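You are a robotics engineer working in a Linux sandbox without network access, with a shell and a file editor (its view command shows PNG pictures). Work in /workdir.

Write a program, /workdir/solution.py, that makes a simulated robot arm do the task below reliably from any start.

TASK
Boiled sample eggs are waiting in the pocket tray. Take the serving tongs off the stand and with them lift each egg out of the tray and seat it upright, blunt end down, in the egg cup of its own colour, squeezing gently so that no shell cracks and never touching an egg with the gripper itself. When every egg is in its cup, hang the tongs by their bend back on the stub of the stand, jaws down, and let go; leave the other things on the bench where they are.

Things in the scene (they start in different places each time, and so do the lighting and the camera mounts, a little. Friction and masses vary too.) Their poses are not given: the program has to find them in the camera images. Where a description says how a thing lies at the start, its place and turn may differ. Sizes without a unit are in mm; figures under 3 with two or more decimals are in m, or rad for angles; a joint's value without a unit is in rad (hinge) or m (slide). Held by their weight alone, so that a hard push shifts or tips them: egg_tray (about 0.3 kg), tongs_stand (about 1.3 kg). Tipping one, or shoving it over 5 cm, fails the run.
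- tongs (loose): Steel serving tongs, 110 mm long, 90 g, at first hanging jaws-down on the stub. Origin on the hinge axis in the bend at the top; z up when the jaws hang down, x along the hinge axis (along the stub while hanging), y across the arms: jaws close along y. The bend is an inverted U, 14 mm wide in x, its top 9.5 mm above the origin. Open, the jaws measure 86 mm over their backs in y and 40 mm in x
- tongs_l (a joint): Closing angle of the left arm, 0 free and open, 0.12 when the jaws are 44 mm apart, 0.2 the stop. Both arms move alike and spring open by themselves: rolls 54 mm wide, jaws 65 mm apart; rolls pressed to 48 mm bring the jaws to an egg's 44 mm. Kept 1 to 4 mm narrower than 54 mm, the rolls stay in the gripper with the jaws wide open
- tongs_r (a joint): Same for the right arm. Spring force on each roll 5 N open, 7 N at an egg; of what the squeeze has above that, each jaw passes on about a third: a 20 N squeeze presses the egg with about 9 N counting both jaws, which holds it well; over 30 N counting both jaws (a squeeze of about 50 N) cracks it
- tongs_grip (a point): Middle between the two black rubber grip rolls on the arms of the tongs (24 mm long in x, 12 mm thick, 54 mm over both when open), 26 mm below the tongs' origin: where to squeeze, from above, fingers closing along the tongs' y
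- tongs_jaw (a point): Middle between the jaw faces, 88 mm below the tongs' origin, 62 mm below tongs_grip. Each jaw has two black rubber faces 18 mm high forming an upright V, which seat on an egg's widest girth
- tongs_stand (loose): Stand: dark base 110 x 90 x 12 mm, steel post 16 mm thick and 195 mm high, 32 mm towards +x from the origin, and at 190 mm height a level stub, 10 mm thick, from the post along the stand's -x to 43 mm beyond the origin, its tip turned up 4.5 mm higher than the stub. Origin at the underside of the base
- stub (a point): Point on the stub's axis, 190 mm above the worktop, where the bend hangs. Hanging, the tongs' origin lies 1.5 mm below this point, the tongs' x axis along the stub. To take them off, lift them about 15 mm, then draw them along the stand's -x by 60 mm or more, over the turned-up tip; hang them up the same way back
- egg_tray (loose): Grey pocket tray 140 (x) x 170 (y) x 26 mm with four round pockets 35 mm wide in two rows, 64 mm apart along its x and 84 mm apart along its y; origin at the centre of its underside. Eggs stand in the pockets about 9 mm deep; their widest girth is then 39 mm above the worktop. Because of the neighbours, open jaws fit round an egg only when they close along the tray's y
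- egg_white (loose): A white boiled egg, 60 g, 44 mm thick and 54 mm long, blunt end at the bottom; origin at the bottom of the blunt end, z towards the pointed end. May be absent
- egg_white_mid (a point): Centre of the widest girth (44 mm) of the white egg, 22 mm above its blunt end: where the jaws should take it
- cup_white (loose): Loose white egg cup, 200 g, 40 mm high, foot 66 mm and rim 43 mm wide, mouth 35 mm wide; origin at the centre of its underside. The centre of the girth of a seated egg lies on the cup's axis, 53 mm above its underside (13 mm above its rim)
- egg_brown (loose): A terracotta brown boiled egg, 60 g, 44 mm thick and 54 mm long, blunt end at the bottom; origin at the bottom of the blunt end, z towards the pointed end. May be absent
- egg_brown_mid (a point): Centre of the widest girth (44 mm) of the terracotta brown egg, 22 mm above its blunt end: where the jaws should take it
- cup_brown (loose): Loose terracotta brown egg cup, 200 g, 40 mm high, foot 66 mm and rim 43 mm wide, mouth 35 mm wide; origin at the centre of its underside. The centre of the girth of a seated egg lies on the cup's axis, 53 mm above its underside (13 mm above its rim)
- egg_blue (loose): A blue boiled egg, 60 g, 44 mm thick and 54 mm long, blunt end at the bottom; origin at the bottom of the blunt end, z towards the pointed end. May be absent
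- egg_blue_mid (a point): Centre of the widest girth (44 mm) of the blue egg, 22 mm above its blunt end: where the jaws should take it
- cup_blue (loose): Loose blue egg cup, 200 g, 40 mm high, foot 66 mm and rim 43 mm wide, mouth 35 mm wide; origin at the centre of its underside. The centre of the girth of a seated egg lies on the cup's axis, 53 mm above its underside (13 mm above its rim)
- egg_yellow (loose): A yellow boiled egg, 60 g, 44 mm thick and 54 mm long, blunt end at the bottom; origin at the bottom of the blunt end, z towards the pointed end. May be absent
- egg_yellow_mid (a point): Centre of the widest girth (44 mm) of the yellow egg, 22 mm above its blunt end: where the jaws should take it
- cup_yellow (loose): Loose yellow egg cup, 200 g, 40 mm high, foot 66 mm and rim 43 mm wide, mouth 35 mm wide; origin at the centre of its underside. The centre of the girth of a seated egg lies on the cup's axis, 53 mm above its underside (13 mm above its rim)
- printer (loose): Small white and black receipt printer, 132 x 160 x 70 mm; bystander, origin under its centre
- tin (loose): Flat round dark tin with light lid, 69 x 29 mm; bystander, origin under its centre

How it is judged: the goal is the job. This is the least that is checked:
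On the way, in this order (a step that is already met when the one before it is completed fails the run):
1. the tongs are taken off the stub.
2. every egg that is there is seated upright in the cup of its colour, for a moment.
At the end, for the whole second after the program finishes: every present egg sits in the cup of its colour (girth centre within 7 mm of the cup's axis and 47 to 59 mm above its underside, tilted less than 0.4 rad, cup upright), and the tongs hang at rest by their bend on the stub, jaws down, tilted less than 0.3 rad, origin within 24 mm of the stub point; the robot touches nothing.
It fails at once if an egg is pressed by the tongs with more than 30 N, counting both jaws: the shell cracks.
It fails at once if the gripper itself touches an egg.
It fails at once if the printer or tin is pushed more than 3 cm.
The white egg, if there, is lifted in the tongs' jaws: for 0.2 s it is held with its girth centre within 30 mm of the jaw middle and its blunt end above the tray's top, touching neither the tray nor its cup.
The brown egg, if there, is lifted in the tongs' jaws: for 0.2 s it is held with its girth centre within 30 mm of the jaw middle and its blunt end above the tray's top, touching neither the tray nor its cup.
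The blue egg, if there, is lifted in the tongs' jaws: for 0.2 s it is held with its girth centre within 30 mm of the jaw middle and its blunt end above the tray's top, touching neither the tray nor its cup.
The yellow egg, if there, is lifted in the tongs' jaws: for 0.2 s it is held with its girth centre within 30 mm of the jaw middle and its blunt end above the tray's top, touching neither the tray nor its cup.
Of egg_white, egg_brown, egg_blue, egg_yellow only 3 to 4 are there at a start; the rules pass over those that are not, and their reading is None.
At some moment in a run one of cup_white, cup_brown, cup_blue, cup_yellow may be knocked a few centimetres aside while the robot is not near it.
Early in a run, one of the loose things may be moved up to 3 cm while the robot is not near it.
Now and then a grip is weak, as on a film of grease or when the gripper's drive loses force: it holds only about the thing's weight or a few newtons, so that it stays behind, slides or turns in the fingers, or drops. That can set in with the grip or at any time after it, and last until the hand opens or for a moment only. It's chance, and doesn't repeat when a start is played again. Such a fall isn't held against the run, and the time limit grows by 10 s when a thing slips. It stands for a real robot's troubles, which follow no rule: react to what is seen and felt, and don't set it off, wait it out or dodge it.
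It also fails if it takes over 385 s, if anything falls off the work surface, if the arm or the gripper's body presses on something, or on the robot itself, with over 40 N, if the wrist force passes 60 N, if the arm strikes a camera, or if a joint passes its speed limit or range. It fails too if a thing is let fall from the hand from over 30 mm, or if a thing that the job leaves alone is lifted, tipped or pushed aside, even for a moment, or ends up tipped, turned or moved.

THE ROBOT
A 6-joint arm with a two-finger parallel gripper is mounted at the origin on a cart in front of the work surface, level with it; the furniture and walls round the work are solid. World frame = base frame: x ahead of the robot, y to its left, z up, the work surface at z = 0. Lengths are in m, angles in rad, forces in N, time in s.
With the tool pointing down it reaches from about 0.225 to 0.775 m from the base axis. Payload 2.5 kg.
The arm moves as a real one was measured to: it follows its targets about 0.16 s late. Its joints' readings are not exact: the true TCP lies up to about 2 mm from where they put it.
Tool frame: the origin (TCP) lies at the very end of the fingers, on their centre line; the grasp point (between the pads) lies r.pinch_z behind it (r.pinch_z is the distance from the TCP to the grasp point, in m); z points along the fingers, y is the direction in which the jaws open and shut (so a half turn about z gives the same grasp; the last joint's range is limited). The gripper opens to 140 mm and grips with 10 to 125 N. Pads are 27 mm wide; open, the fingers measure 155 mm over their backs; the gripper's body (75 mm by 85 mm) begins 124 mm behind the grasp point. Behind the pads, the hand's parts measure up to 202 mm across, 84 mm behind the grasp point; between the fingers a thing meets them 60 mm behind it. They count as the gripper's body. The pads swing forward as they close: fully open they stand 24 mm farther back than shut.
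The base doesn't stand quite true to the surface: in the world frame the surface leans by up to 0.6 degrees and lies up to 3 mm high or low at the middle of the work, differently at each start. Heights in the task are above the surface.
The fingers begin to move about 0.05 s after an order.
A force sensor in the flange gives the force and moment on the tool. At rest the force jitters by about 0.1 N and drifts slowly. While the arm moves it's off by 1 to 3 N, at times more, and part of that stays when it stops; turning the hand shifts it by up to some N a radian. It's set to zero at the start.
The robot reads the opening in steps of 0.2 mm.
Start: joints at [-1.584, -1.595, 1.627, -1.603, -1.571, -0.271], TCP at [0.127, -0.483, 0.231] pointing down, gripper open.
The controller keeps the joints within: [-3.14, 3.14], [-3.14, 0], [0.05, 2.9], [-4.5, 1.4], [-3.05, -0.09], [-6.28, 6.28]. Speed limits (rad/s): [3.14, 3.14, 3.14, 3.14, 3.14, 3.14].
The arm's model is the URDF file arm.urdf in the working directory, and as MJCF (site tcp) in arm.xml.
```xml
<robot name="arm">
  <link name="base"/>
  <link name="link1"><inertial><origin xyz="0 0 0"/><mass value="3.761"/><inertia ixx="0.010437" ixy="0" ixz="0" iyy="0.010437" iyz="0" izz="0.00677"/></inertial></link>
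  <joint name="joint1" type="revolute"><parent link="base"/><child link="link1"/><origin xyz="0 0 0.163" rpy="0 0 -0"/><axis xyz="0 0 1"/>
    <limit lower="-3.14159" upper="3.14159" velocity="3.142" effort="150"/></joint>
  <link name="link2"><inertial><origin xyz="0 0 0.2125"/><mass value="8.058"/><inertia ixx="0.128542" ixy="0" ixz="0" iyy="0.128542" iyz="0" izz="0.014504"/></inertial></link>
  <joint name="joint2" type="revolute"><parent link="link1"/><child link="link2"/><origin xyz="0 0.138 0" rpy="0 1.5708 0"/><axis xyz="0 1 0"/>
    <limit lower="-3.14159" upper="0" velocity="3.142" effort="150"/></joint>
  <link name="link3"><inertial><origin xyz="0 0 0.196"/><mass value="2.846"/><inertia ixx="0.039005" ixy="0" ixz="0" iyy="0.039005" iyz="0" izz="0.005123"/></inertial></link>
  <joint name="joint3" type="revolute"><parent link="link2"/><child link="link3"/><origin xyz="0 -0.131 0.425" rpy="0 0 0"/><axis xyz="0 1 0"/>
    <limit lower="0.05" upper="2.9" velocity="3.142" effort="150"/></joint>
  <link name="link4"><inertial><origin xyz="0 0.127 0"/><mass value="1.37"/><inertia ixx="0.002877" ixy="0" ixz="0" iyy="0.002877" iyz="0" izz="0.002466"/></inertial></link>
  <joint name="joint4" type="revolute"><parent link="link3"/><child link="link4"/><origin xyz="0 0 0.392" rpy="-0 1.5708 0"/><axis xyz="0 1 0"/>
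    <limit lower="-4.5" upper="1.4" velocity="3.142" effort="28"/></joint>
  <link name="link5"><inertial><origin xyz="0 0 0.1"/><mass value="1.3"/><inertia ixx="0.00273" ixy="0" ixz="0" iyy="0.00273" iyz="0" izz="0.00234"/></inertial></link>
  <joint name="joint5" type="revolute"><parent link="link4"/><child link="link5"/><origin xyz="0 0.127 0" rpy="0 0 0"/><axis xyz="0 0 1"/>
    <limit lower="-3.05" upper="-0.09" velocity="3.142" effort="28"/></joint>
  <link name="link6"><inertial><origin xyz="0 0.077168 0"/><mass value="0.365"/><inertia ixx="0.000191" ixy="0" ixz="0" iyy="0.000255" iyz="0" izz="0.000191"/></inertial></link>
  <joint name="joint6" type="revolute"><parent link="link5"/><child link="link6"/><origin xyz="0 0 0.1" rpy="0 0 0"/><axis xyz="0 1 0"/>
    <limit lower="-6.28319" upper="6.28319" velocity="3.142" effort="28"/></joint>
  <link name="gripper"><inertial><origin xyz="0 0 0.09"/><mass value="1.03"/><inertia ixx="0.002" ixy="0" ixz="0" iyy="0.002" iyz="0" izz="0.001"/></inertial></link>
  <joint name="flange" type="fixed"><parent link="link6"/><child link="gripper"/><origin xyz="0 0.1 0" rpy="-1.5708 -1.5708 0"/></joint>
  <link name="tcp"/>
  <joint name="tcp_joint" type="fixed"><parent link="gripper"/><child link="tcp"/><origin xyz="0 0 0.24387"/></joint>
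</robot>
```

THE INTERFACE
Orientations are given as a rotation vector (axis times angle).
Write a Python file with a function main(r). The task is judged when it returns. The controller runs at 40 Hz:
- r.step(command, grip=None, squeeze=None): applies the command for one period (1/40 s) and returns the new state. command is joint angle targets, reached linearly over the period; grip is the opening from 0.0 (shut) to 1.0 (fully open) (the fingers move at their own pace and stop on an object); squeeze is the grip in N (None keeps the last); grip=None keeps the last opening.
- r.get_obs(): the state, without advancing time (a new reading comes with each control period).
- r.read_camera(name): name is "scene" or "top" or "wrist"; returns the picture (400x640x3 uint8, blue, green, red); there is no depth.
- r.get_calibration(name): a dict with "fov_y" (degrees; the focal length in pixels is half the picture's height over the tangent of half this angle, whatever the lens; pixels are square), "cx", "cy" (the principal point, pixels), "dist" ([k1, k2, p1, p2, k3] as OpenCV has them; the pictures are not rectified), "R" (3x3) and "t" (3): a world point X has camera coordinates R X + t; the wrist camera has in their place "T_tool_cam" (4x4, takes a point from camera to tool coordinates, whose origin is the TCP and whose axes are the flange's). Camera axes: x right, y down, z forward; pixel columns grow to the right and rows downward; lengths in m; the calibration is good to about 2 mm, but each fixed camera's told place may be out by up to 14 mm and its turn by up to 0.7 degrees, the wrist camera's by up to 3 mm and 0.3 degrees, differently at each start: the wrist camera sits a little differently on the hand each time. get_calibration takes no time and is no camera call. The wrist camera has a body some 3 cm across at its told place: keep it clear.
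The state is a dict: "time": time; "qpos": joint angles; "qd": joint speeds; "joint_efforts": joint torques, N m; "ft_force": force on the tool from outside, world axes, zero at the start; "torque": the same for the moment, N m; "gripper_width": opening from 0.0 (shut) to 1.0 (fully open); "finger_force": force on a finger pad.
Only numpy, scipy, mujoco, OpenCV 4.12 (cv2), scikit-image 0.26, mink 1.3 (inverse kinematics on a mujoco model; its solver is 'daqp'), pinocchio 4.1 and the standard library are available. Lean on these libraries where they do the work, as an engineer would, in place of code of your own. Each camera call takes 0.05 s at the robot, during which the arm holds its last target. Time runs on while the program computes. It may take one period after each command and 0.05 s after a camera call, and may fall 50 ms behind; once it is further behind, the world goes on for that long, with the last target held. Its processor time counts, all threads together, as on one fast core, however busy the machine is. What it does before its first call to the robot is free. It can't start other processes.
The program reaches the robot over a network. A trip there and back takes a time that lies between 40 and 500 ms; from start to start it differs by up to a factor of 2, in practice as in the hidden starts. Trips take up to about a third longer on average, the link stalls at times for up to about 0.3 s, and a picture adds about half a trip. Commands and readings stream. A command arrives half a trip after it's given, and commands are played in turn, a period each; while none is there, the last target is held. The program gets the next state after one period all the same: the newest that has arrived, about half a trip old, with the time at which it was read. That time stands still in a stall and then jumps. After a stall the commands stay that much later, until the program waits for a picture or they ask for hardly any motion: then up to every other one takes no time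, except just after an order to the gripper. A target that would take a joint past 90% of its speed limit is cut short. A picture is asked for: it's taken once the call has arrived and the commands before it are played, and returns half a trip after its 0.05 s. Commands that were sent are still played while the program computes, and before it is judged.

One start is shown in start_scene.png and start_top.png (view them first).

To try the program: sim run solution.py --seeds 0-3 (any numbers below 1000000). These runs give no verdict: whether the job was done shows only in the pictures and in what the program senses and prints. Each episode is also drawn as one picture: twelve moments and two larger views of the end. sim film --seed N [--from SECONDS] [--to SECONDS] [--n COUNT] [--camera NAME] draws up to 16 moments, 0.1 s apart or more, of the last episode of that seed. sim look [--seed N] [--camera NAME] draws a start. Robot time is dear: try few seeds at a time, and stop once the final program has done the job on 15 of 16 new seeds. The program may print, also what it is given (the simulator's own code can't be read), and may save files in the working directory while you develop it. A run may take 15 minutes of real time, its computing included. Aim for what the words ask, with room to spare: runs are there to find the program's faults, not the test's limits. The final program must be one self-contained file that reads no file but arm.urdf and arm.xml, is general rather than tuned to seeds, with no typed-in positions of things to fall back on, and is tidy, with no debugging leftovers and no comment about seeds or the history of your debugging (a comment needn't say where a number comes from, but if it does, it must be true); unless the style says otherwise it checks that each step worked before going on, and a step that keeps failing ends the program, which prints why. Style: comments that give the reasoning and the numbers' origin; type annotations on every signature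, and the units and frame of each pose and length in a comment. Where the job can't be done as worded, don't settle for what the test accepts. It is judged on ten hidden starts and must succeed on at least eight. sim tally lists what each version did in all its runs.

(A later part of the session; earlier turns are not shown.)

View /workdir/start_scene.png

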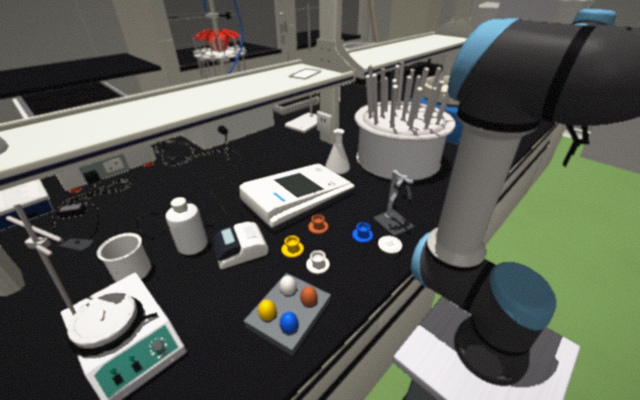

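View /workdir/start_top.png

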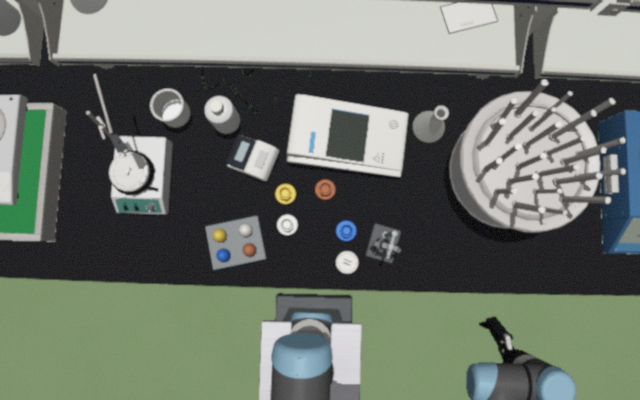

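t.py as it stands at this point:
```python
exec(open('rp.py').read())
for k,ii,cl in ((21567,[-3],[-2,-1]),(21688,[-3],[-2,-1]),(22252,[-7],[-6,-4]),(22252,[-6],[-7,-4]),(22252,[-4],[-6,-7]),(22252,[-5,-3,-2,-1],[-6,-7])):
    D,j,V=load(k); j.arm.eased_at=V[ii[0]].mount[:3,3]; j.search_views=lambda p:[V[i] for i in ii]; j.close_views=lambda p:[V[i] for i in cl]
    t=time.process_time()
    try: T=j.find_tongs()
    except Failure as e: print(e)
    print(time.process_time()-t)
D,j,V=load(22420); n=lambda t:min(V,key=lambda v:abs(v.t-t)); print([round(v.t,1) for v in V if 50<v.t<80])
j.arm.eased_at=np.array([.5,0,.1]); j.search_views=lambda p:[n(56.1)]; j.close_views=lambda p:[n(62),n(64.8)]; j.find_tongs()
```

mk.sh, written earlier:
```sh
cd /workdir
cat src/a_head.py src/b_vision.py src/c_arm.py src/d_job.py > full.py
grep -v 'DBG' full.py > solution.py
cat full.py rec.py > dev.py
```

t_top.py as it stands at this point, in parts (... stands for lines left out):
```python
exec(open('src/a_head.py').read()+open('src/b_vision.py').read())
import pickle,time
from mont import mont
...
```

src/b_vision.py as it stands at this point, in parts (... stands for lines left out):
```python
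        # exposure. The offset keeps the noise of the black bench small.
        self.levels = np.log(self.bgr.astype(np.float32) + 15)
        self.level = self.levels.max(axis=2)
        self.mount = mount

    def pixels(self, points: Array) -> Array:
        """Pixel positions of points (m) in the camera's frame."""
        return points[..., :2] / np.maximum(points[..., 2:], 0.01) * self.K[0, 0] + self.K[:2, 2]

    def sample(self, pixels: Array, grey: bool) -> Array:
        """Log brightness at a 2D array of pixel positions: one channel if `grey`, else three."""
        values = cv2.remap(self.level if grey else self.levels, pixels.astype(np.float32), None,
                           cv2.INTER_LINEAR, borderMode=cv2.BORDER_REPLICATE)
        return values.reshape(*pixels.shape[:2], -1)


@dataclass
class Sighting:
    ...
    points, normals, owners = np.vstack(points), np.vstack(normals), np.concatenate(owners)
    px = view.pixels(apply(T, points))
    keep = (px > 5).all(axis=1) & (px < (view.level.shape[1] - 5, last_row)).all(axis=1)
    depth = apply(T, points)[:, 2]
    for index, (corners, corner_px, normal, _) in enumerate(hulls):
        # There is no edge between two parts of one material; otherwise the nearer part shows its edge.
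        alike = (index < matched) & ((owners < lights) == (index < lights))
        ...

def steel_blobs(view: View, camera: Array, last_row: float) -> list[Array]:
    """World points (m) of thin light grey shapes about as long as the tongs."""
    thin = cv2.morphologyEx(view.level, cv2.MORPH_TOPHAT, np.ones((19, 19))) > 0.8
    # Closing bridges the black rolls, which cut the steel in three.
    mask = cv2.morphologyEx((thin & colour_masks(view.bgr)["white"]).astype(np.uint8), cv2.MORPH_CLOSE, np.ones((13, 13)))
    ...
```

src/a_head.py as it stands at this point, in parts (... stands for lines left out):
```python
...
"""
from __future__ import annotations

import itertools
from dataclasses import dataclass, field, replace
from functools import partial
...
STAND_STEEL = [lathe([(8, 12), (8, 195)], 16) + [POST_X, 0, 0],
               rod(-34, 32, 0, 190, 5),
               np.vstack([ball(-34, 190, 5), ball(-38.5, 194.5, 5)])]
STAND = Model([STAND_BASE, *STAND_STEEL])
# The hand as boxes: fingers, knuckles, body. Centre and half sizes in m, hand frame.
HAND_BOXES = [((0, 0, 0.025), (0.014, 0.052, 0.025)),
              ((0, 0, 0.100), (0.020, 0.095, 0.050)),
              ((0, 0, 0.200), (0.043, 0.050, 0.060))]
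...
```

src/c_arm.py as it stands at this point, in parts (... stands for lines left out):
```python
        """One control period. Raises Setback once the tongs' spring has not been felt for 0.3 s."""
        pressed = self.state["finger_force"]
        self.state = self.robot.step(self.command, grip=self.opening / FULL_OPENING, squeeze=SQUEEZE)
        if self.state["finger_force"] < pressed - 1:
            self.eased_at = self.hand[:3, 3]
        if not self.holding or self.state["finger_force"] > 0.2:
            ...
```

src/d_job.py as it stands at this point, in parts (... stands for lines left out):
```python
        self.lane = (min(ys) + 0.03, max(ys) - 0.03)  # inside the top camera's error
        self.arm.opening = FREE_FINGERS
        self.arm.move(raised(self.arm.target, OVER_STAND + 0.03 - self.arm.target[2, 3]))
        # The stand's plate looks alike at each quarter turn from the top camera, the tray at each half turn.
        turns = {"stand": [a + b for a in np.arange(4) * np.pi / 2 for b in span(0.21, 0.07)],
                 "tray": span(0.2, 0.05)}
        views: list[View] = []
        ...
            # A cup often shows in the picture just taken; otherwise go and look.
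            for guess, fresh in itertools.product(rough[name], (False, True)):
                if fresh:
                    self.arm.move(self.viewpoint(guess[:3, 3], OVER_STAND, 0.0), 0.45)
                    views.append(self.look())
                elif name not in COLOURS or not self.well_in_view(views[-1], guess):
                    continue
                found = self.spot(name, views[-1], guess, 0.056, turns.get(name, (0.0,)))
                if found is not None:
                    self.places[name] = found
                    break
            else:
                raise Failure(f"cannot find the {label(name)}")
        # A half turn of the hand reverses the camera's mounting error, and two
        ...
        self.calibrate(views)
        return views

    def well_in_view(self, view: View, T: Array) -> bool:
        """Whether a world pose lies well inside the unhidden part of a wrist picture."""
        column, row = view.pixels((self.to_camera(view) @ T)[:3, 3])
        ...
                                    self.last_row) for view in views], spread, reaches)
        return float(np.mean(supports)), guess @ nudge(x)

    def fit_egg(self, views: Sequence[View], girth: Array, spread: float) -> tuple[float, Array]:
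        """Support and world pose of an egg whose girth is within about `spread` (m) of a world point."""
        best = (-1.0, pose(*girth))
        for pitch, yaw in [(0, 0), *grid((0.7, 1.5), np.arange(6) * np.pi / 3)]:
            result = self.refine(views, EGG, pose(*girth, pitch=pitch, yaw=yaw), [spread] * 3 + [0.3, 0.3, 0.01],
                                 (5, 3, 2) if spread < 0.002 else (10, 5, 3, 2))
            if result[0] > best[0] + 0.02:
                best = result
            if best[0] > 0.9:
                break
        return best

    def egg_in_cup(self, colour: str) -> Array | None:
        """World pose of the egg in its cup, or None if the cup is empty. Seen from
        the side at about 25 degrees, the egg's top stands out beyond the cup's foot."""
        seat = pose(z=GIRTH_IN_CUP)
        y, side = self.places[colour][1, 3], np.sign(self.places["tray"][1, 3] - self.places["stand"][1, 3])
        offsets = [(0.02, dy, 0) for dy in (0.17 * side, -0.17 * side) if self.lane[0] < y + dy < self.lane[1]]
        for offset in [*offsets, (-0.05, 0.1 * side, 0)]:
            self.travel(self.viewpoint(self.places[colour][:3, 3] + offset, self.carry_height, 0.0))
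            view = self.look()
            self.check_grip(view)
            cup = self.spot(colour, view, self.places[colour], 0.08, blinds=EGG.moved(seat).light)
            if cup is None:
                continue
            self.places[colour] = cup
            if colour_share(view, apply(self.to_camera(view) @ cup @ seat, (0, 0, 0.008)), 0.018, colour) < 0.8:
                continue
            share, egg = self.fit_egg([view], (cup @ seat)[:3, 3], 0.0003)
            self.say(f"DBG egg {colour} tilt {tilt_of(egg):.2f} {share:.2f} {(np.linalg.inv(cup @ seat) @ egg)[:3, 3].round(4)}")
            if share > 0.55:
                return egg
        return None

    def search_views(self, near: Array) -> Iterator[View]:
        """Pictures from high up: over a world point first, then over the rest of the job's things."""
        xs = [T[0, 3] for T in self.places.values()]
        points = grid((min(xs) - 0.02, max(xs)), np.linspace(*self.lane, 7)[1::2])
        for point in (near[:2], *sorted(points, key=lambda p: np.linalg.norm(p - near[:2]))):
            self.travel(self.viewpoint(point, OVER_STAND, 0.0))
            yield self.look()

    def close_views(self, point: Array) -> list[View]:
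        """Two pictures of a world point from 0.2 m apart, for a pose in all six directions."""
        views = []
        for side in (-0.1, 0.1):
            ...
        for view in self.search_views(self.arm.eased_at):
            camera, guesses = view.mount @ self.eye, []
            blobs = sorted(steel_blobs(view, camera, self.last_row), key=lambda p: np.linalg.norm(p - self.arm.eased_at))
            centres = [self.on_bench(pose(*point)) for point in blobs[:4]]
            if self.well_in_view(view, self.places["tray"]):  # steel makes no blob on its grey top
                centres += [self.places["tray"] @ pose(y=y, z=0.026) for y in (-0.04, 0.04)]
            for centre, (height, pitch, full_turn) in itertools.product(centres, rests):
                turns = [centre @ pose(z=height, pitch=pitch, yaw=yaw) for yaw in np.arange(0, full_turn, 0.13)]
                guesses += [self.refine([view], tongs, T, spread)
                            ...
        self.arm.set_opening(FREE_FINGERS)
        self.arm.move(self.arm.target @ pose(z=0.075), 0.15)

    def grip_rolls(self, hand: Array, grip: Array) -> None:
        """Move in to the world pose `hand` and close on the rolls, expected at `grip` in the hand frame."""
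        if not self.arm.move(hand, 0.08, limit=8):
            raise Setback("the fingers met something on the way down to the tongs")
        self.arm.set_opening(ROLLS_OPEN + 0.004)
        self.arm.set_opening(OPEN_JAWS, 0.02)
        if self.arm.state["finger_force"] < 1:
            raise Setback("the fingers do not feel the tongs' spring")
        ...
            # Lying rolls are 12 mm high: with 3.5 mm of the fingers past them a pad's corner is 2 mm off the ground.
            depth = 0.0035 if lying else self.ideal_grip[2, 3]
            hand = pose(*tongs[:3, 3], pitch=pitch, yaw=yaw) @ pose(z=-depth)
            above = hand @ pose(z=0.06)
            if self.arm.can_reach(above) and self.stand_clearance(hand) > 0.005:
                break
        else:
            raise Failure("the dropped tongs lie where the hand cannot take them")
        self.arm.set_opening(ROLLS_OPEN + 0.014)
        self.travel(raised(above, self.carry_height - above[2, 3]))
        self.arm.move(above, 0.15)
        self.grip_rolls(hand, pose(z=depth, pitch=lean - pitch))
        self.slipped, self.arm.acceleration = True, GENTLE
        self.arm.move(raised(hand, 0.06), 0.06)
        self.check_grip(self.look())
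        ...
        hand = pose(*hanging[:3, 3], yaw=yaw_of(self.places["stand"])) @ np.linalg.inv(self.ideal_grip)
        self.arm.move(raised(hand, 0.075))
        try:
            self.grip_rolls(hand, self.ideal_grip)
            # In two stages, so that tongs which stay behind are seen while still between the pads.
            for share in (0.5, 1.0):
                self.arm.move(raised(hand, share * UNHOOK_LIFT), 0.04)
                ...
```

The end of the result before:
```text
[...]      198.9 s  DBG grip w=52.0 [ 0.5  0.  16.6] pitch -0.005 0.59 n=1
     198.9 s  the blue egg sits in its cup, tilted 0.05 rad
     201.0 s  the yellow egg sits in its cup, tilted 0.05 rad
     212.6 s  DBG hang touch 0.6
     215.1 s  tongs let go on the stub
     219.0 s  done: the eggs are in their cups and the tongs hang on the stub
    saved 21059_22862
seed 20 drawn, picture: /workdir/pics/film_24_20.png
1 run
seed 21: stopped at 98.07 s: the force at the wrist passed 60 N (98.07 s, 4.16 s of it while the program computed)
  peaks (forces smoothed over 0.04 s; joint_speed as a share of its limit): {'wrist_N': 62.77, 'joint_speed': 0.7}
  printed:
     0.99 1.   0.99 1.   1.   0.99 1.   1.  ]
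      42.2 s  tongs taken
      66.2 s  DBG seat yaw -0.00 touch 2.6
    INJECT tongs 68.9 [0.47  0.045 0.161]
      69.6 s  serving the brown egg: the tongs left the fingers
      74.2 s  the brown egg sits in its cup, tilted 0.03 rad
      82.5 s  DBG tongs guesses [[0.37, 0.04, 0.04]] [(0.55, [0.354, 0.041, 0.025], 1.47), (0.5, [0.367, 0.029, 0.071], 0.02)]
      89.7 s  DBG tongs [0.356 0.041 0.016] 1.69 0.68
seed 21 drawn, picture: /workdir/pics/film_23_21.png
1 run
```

```bash
cd /workdir; cat o_lay_18.txt; grep "egg\|foot" o_slide_20.txt; cat > t.py <<'E'
exec(open('rp.py').read())
D,j,V=load(22609); out=[V[0].bgr,V[-2].bgr,V[-1].bgr]
D,j,V=load(22862); out+=[min(V,key=lambda v:abs(v.t-t)).bgr for t in (94.9,121,135.6)]
D,j,V=load(22778); out+=[min(V,key=lambda v:abs(v.t-t)).bgr for t in (67,89,140)]
mont(out,3,.7)
E
python t.py; sim film --seed 21 --from 88 --to 98 --n 8
```

View /workdir/m.png

View /workdir/pics/film_23_21.png

```text
seed 18: ran (44.34 s, 2.08 s of it while the program computed)
  peaks (forces smoothed over 0.04 s; joint_speed as a share of its limit): {'wrist_N': 1.85, 'joint_speed': 0.53}
  printed:
      28.2 s  DBG calib [ -1.6  -2.5   0.5  -0.2   2.2 -12.1   2.5  -2.8  -3.3] [0.73 1.   0.02 1.   0.94 1.   1.   0.98 1.   0.97 0.98 0.94 1.   1.
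     1.   0.99 1.   0.51 0.04 1.   0.99 0.99 1.   0.98]
      28.2 s  DBG calib2 [ -1.6  -2.6   0.5  -0.3   2.3 -12.1   2.6  -3.3  -3. ]
      42.7 s  stopped: cannot find the stand
    saved 21059_22609
seed 18 drawn, picture: /workdir/pics/film_26_18.png
1 run
      59.9 s  DBG foot 1.00
      69.3 s  DBG egg brown tilt 0.03 0.70 [ 0.0002  0.     -0.    ]
      69.3 s  the brown egg sits in its cup, tilted 0.03 rad
      85.5 s  DBG foot 1.00
      94.9 s  DBG egg blue tilt 2.10 0.70 [ 0.0003 -0.0001  0.0001]
     111.8 s  DBG foot 1.00
     121.0 s  DBG egg blue tilt 0.73 0.75 [ 0.0001  0.     -0.    ]
     135.6 s  DBG foot 0.00
     145.6 s  DBG egg blue tilt 0.08 0.70 [ 0.0002  0.     -0.    ]
     145.6 s  the blue egg sits in its cup, tilted 0.08 rad
     160.5 s  DBG foot 1.00
     169.8 s  DBG egg yellow tilt 0.06 0.68 [0.0002 0.0001 0.    ]
     169.8 s  the yellow egg sits in its cup, tilted 0.06 rad
     185.2 s  DBG foot 1.00
     194.6 s  DBG egg white tilt 0.05 0.56 [ 0. -0.  0.]
     194.6 s  the white egg sits in its cup, tilted 0.05 rad
     196.7 s  DBG egg brown tilt 0.03 0.71 [ 0.0002  0.     -0.    ]
     196.7 s  the brown egg sits in its cup, tilted 0.03 rad
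     198.9 s  DBG egg blue tilt 0.05 0.71 [ 0.0002  0.     -0.    ]
     198.9 s  the blue egg sits in its cup, tilted 0.05 rad
     201.0 s  DBG egg yellow tilt 0.05 0.69 [0.0002 0.0001 0.    ]
     201.0 s  the yellow egg sits in its cup, tilted 0.05 rad
     219.0 s  done: the eggs are in their cups and the tongs hang on the stub
picture: /workdir/pics/part_0_21.png
```

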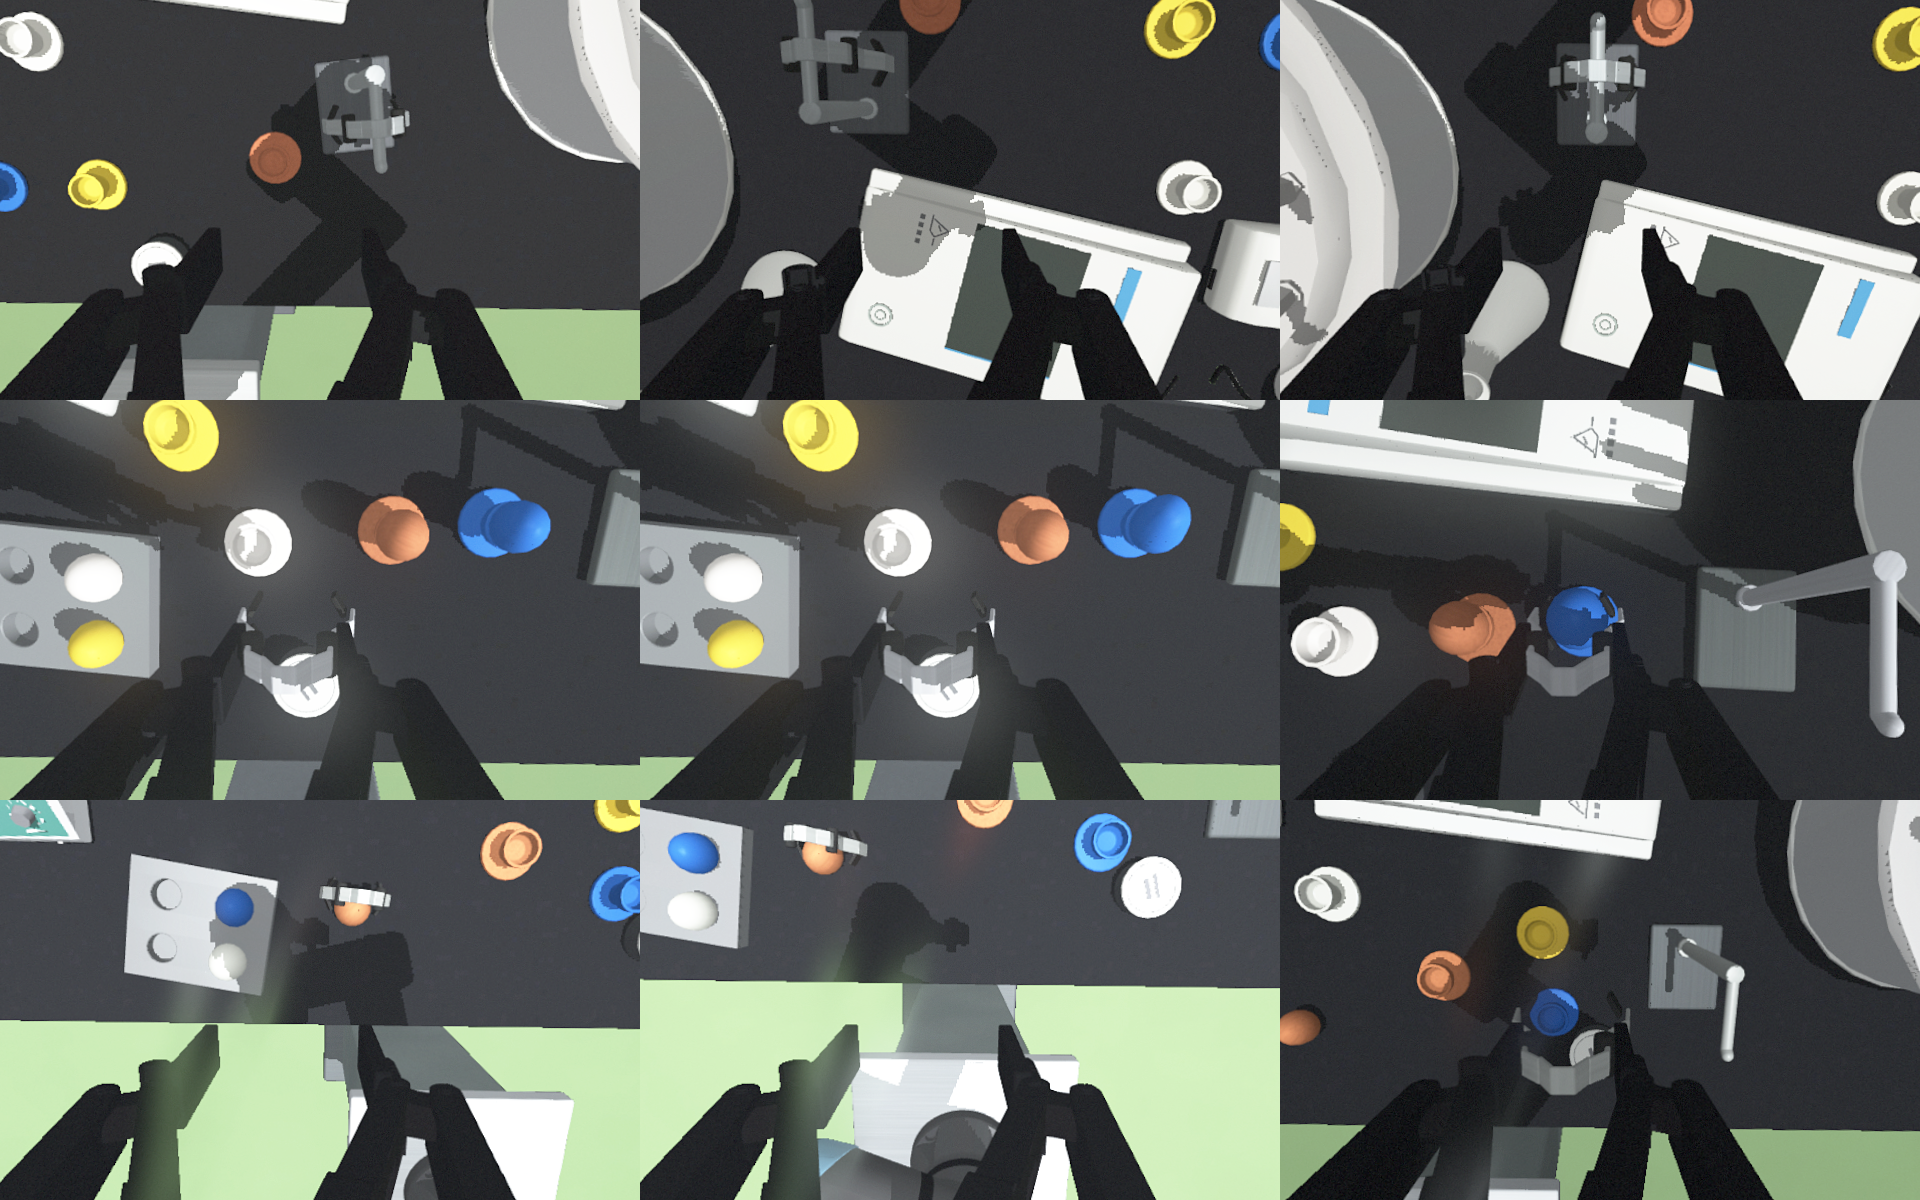

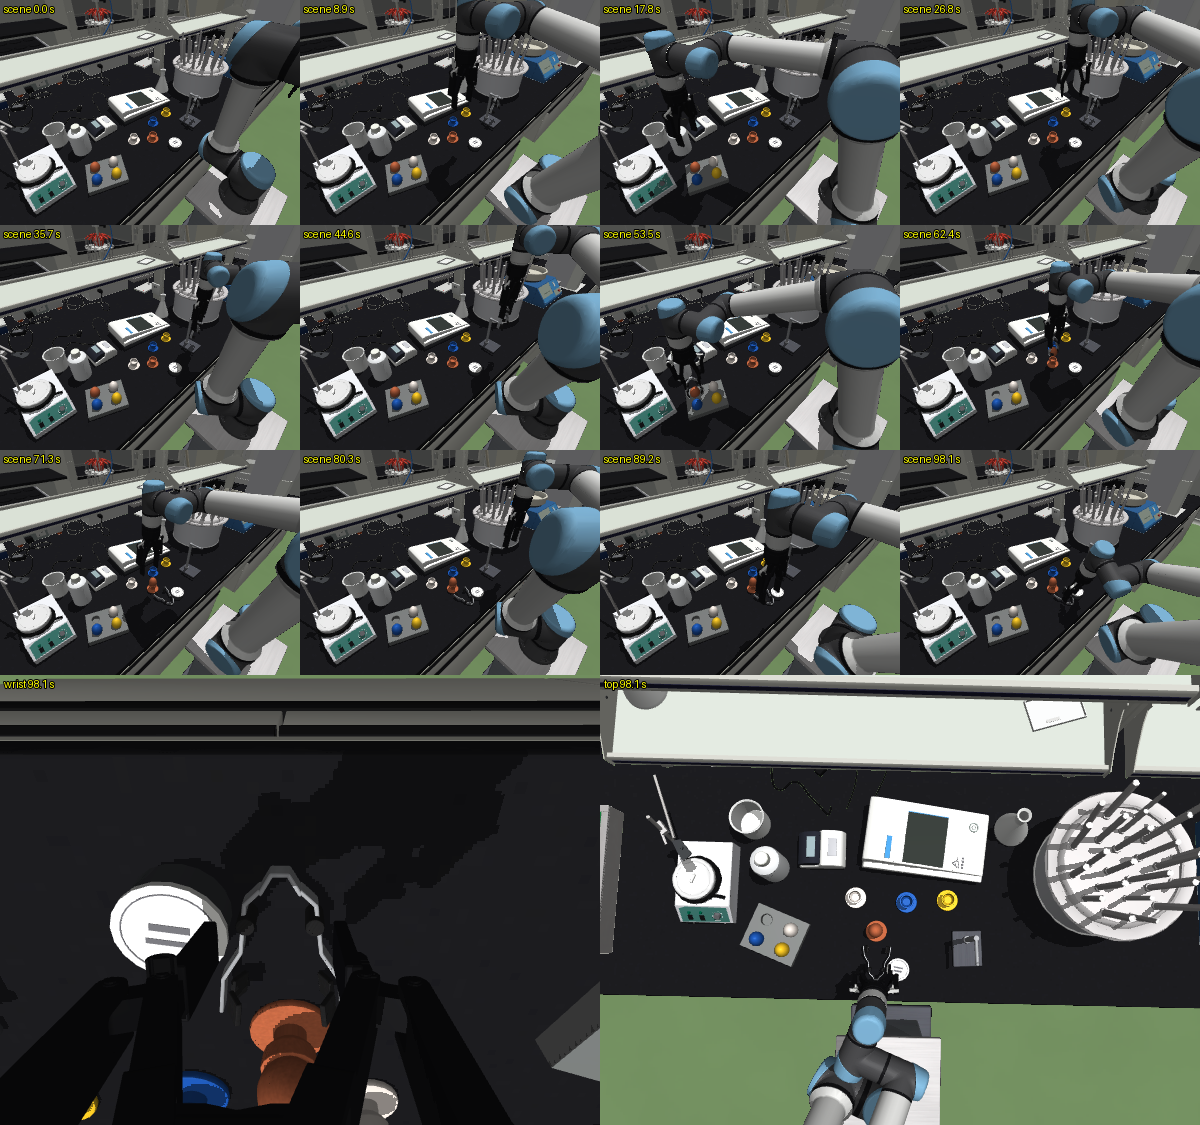

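```bash
cd /workdir; python - <<'E'
def cut(s,a,b,new):
    i=s.index(a); j=s.index(b,i); return s[:i]+new+s[j:]
def rep(s,a,b):
    assert a in s,a
    return s.replace(a,b)
v=open('src/b_vision.py').read()
v=rep(v,'''        self.mount = mount
''','''        self.mount = mount
        self.ignored = np.zeros(self.level.shape, np.uint8)  # 1 where no outline is to be matched

    def without(self, parts: Sequence[Array]) -> View:
        """The same picture with these convex parts (m, camera's frame) and 2 px round them ignored."""
        view = copy.copy(self)
        view.ignored = self.ignored.copy()
        for part in parts:
            hull = cv2.convexHull(self.pixels(part).round().astype(np.int32))
            cv2.fillConvexPoly(view.ignored, hull, 1)
            cv2.polylines(view.ignored, [hull], True, 1, 4)
        return view
''')
v=rep(v,'''    depth = apply(T, points)[:, 2]
''','''    keep[keep] = view.ignored[px[keep, 1].astype(int), px[keep, 0].astype(int)] == 0
    depth = apply(T, points)[:, 2]
''')
v=rep(v,"thin = cv2.morphologyEx(view.level, cv2","thin = cv2.morphologyEx(view.levels.min(axis=2), cv2")
open('src/b_vision.py','w').write(v)
h=open('src/a_head.py').read()
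h=rep(h,"import itertools","import copy\nimport itertools")
h=rep(h,"STAND = Model([STAND_BASE, *STAND_STEEL])\n","STAND = Model([STAND_BASE, *STAND_STEEL])\nBASE_X = 0.004  # m: the plate's middle in the stand's frame\n")
open('src/a_head.py','w').write(h)
c=open('src/c_arm.py').read()
c=rep(c,'if self.state["finger_force"] < pressed - 1:','if self.holding and self.state["finger_force"] < pressed - 1:')
open('src/c_arm.py','w').write(c)

s=open('src/d_job.py').read()
s=rep(s,'''                    self.arm.move(self.viewpoint(guess[:3, 3], OVER_STAND, 0.0), 0.45)
''','''                    aside = 0.12 * np.sign(np.mean(self.lane) - guess[1, 3]) * (name == "stand")  # to show the post
                    self.arm.move(self.viewpoint(guess[:3, 3] + (0, aside, 0), OVER_STAND, 0.0), 0.45)
''')
s=rep(s,'''                if found is not None:
                    self.places[name] = found
                    break
''','''                if found is not None and name == "stand":
                    found = self.orient_stand(views[-1], found)
                if found is not None:
                    self.places[name] = found
                    break
''')
s=rep(s,'''    def well_in_view''','''    def orient_stand(self, view: View, stand: Array) -> Array | None:
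        """The stand's plate looks the same half turned: the world pose that also fits its post and stub."""
        steel = Model(STAND_STEEL, on_black=False).behind(tongs_model(ROLLS_OPEN).moved(HANGING).light)
        poses = [stand, stand @ pose(2 * BASE_X, yaw=np.pi)]
        shares = [self.refine([view], steel, T, [0.003] * 3 + [0.005] * 3)[0] for T in poses]
        self.say(f"DBG orient {np.round(shares, 2)}")
        return poses[int(np.argmax(shares))] if max(shares) > 0.5 else None

    def well_in_view''')
s=rep(s,'''        # The stand's plate looks alike at each quarter turn from the top camera, the tray at each half turn.
''','''        # To the top camera the stand's plate looks alike at each quarter turn.
''')
s=cut(s,"    def fit_egg","    def search_views",'''    def fit_egg(self, views: Sequence[View], girth: Array, spread: float) -> tuple[float, Array]:
        """Support and world pose of an egg whose girth is within about `spread` (m) of a world point."""
        best = (-1.0, pose(*girth))
        for pitch, yaw in [(0, 0), *grid((0.7, 1.5), np.arange(6) * np.pi / 3)]:
            share, egg = self.refine(views, EGG, pose(*girth, pitch=pitch, yaw=yaw), [spread] * 3 + [0.3, 0.3, 0.01],
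                                     (5, 3, 2) if spread < 0.002 else (10, 5, 3, 2))
            # An outline fits its mirror image as well, but an egg does not stand on its point.
            if share > best[0] + 0.03 and tilt_of(egg) < 1.9:
                best = (share, egg)
            if best[0] > 0.9:
                break
        return best

    def egg_in_cup(self, colour: str) -> Array | None:
        """World pose of the egg in its cup, or None if the cup is empty. Seen from the side at
        about 25 degrees, the egg's top stands out beyond the cup. One picture is enough to
        show it upright; anything else is settled from further sides."""
        seat = pose(z=GIRTH_IN_CUP)
        y, side = self.places[colour][1, 3], np.sign(self.places["tray"][1, 3] - self.places["stand"][1, 3])
        offsets = [(0.02, dy * side, 0) for dy in (0.17, -0.17) if self.lane[0] < y + dy * side < self.lane[1]]
        views, egg = [], None
        for offset in [*offsets, (0.11, 0, 0), (-0.07, 0.14 * np.sign(np.mean(self.lane) - y), 0)]:
            self.travel(self.viewpoint(self.places[colour][:3, 3] + offset, self.carry_height, 0.0))
            view = self.look()
            self.check_grip(view)
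            cup = self.spot(colour, view, self.places[colour], 0.08, blinds=EGG.moved(seat).light)
            if cup is None:
                continue
            self.places[colour] = cup
            # Egg and cup have one colour, so only the outline beyond the cup counts.
            view = view.without(CUP.moved(self.to_camera(view) @ cup).light)
            share, found = self.fit_egg([view], (cup @ seat)[:3, 3], 0.0003)
            self.say(f"DBG egg {colour} tilt {tilt_of(found):.2f} {share:.2f} {(np.linalg.inv(cup @ seat) @ found)[:3, 3].round(4)}")
            if share < 0.6:
                continue
            if tilt_of(found) < UPRIGHT:
                return found
            views.append(view)
            egg = self.fit_egg(views, (cup @ seat)[:3, 3], 0.001)[1]
            if len(views) == 2:
                break
        return egg

''')
s=rep(s,'''            centres = [self.on_bench(pose(*point)) for point in blobs[:4]]
''','''            centres = [self.on_bench(pose(*point)) for point in blobs[:4]]
            if self.well_in_view(view, self.on_bench(pose(*self.arm.eased_at))):
                centres.append(self.on_bench(pose(*self.arm.eased_at)))
''')
s=cut(s,"    def grip_rolls","        self.arm.set_opening(ROLLS_OPEN + 0.004)\n        self.arm.set_opening(OPEN",'''    def grip_rolls(self, grip: Array) -> None:
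        """Close the fingers on the rolls, expected at `grip` in the hand frame."""
''')
s=rep(s,'''            self.grip_rolls(hand, self.ideal_grip)
''','''            if not self.arm.move(hand, 0.08, limit=8):
                raise Setback("the fingers met something on the way down to the tongs")
            self.grip_rolls(self.ideal_grip)
''')
s=rep(s,"above = hand @ pose(z=0.06)\n            if self.arm.can_reach(above) and","above = raised(hand, 0.04)\n            if self.arm.can_reach(above) and")
s=rep(s,'''        self.arm.set_opening(ROLLS_OPEN + 0.014)
        self.travel(raised(above, self.carry_height - above[2, 3]))
        self.arm.move(above, 0.15)
        self.grip_rolls(hand, pose(z=depth, pitch=lean - pitch))
''','''        self.arm.set_opening(ROLLS_OPEN + 0.010)
        self.travel(raised(above, self.carry_height - above[2, 3]))
        self.arm.move(above, 0.1)
        # Anything may lie beside the tongs, and the bare fingers are stiff: feel the way down.
        self.arm.lower_until_touch(0.04)
        if self.arm.target[2, 3] > hand[2, 3] + 0.004:
            raise Setback("the fingers met something on the way down to the tongs")
        self.grip_rolls(pose(z=depth, pitch=lean - pitch))
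''')
open('src/d_job.py','w').write(s)
E
sh mk.sh; cat > t.py <<'E'
exec(open('rp.py').read())
import os
keys=[f.split('_')[-1][:-3] for f in sorted(glob.glob('d/r_*'),key=os.path.getmtime)]
R=[]
for k in keys:
    D,j,V=load(k)
    if 'stand' not in j.places: continue
    for v in V[:6]:
        S=j.places['stand']
        if j.well_in_view(v,S) and k!='' :
            e=j.eye; j.eye=TOOL_TO_HAND@j.wrist['T_tool_cam']; b=j.bench; j.bench=np.eye(4)
            f=j.spot('stand',v,S,.056,[a+b for a in np.arange(4)*np.pi/2 for b in span(.21,.07)])
            cam=(v.mount@j.eye)[:3,3]; print(k,'aside',round(cam[1]-S[1,3],2),None if f is None else round(yaw_of(f),2),end=' ')
            if f is not None: g=j.orient_stand(v,f)
            else: print()
            j.eye=e; j.bench=b
    if V[-1].t<130: continue
    for c in COLOURS:
        for v in V:
            Tc=j.to_camera(v)@j.places[c]; cam=np.linalg.inv(Tc)[:3,3]; ob=np.arctan2(np.hypot(*cam[:2]),cam[2]-.05); u=v.pixels(apply(Tc,(0,0,.06)))
            if .3<ob<.55 and cam[2]<.42 and 50<u[0]<590 and 40<u[1]<150 and v.w<.06 and np.random.rand()<.4:
                j.arm.holding=True
                cup=j.spot(c,v,j.places[c],.004,blinds=EGG.moved(pose(z=.053)).light)
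                if cup is None: continue
                w=v.without(CUP.moved(j.to_camera(v)@cup).light); sh,e=j.fit_egg([w],apply(cup,(0,0,.053)),.0003)
                R.append((sh,tilt_of(e),draw(w,EGG,j.to_camera(v)@e,2,45,c=u,txt=f'{sh:.2f} {tilt_of(e):.2f}') if sh>0 else np.zeros((180,180,3),np.uint8)))
R.sort(key=lambda r:r[0]); print([(round(a,2),round(b,2)) for a,b,_ in R]); mont([r[2] for r in R if r[0]>0][:110],11,.8)
E
OMP_NUM_THREADS=1 python t.py
```

View /workdir/m.png

```text
20565 aside 0.02 0.19    0.0 s  DBG orient [0.87 0.31]
20663 aside 0.01 -0.09    0.0 s  DBG orient [0.85 0.36]
20663 aside 0.21 -0.09    0.0 s  DBG orient [0.87 0.25]
20663 aside 0.23 -0.1    0.0 s  DBG orient [0.86 0.14]
20782 aside -0.01 0.15    0.0 s  DBG orient [0.9  0.29]
20800 aside 0.0 0.0    0.0 s  DBG orient [0.89 0.26]
20814 aside 0.01 0.11    0.0 s  DBG orient [0.88 0.28]
21320 aside 0.0 0.08    0.0 s  DBG orient [0.89 0.31]
21320 aside 0.14 0.08    0.0 s  DBG orient [0.98 0.31]
21352 aside -0.0 0.23    0.0 s  DBG orient [0.86 0.26]
21363 aside 0.01 -0.09    0.0 s  DBG orient [0.87 0.35]
21363 aside 0.21 -0.09    0.0 s  DBG orient [0.88 0.23]
21363 aside 0.23 -0.1    0.0 s  DBG orient [0.86 0.26]
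21382 aside -0.01 -0.1    0.0 s  DBG orient [0.87 0.39]
21563 aside 0.01 -0.03    0.0 s  DBG orient [0.86 0.33]
21563 aside 0.13 -0.04    0.0 s  DBG orient [0.77 0.33]
21567 aside 0.01 0.14    0.0 s  DBG orient [0.92 0.27]
21688 aside 0.02 0.23    0.0 s  DBG orient [0.92 0.25]
21788 aside 0.0 -0.15    0.0 s  DBG orient [0.63 0.16]
21788 aside 0.18 -0.14    0.0 s  DBG orient [0.71 0.37]
21802 aside 0.01 -0.24    0.0 s  DBG orient [0.94 0.31]
22252 aside 0.04 0.11    0.0 s  DBG orient [0.89 0.19]
22252 aside 0.25 0.1    0.0 s  DBG orient [0.78 0.49]
22321 aside 0.03 -0.13    0.0 s  DBG orient [0.95 0.43]
22364 aside 0.02 -0.31    0.0 s  DBG orient [0.98 0.38]
22364 aside 0.08 -0.31    0.0 s  DBG orient [0.72 0.3 ]
22420 aside 0.04 -0.09    0.0 s  DBG orient [0.87 0.32]
22420 aside 0.2 -0.1    0.0 s  DBG orient [0.91 0.38]
22609 aside 0.04 0.11    0.0 s  DBG orient [0.77 0.27]
22778 aside 0.05 -0.01    0.0 s  DBG orient [0.93 0.28]
22778 aside 0.21 0.02    0.0 s  DBG orient [0.82 0.36]
22862 aside 0.01 -0.06    0.0 s  DBG orient [0.75 0.27]
[(0.0, 0.09), (0.0, 0.0), (0.0, 0.15), (0.0, 0.31), (0.0, 0.0), (0.0, 0.0), (0.0, 0.0), (0.0, 0.0), (0.0, 0.0), (0.0, 0.03), (0.0, 0.02), (0.0, 0.0), (0.0, 0.0), (0.03, 0.05), (0.06, 0.93), (0.07, 1.14), (0.11, 0.42), (0.11, 1.54), (0.11, 1.58), (0.94, 0.1), (0.98, 0.07), (1.0, 0.06), (1.0, 0.0), (1.0, 0.04), (1.0, 0.05), (1.0, 0.15), (1.0, 0.05), (1.0, 0.06), (1.0, 0.06), (1.0, 0.03), (1.0, 0.07), (1.0, 0.02), (1.0, 0.09), (1.0, 0.08), (1.0, 0.02), (1.0, 0.06), (1.0, 0.11), (1.0, 0.1), (1.0, 0.07), (1.0, 0.07), (1.0, 0.03), (1.0, 0.03), (1.0, 0.03), (1.0, 0.05), (1.0, 0.09), (1.0, 0.06), (1.0, 0.06), (1.0, 0.74)]
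```

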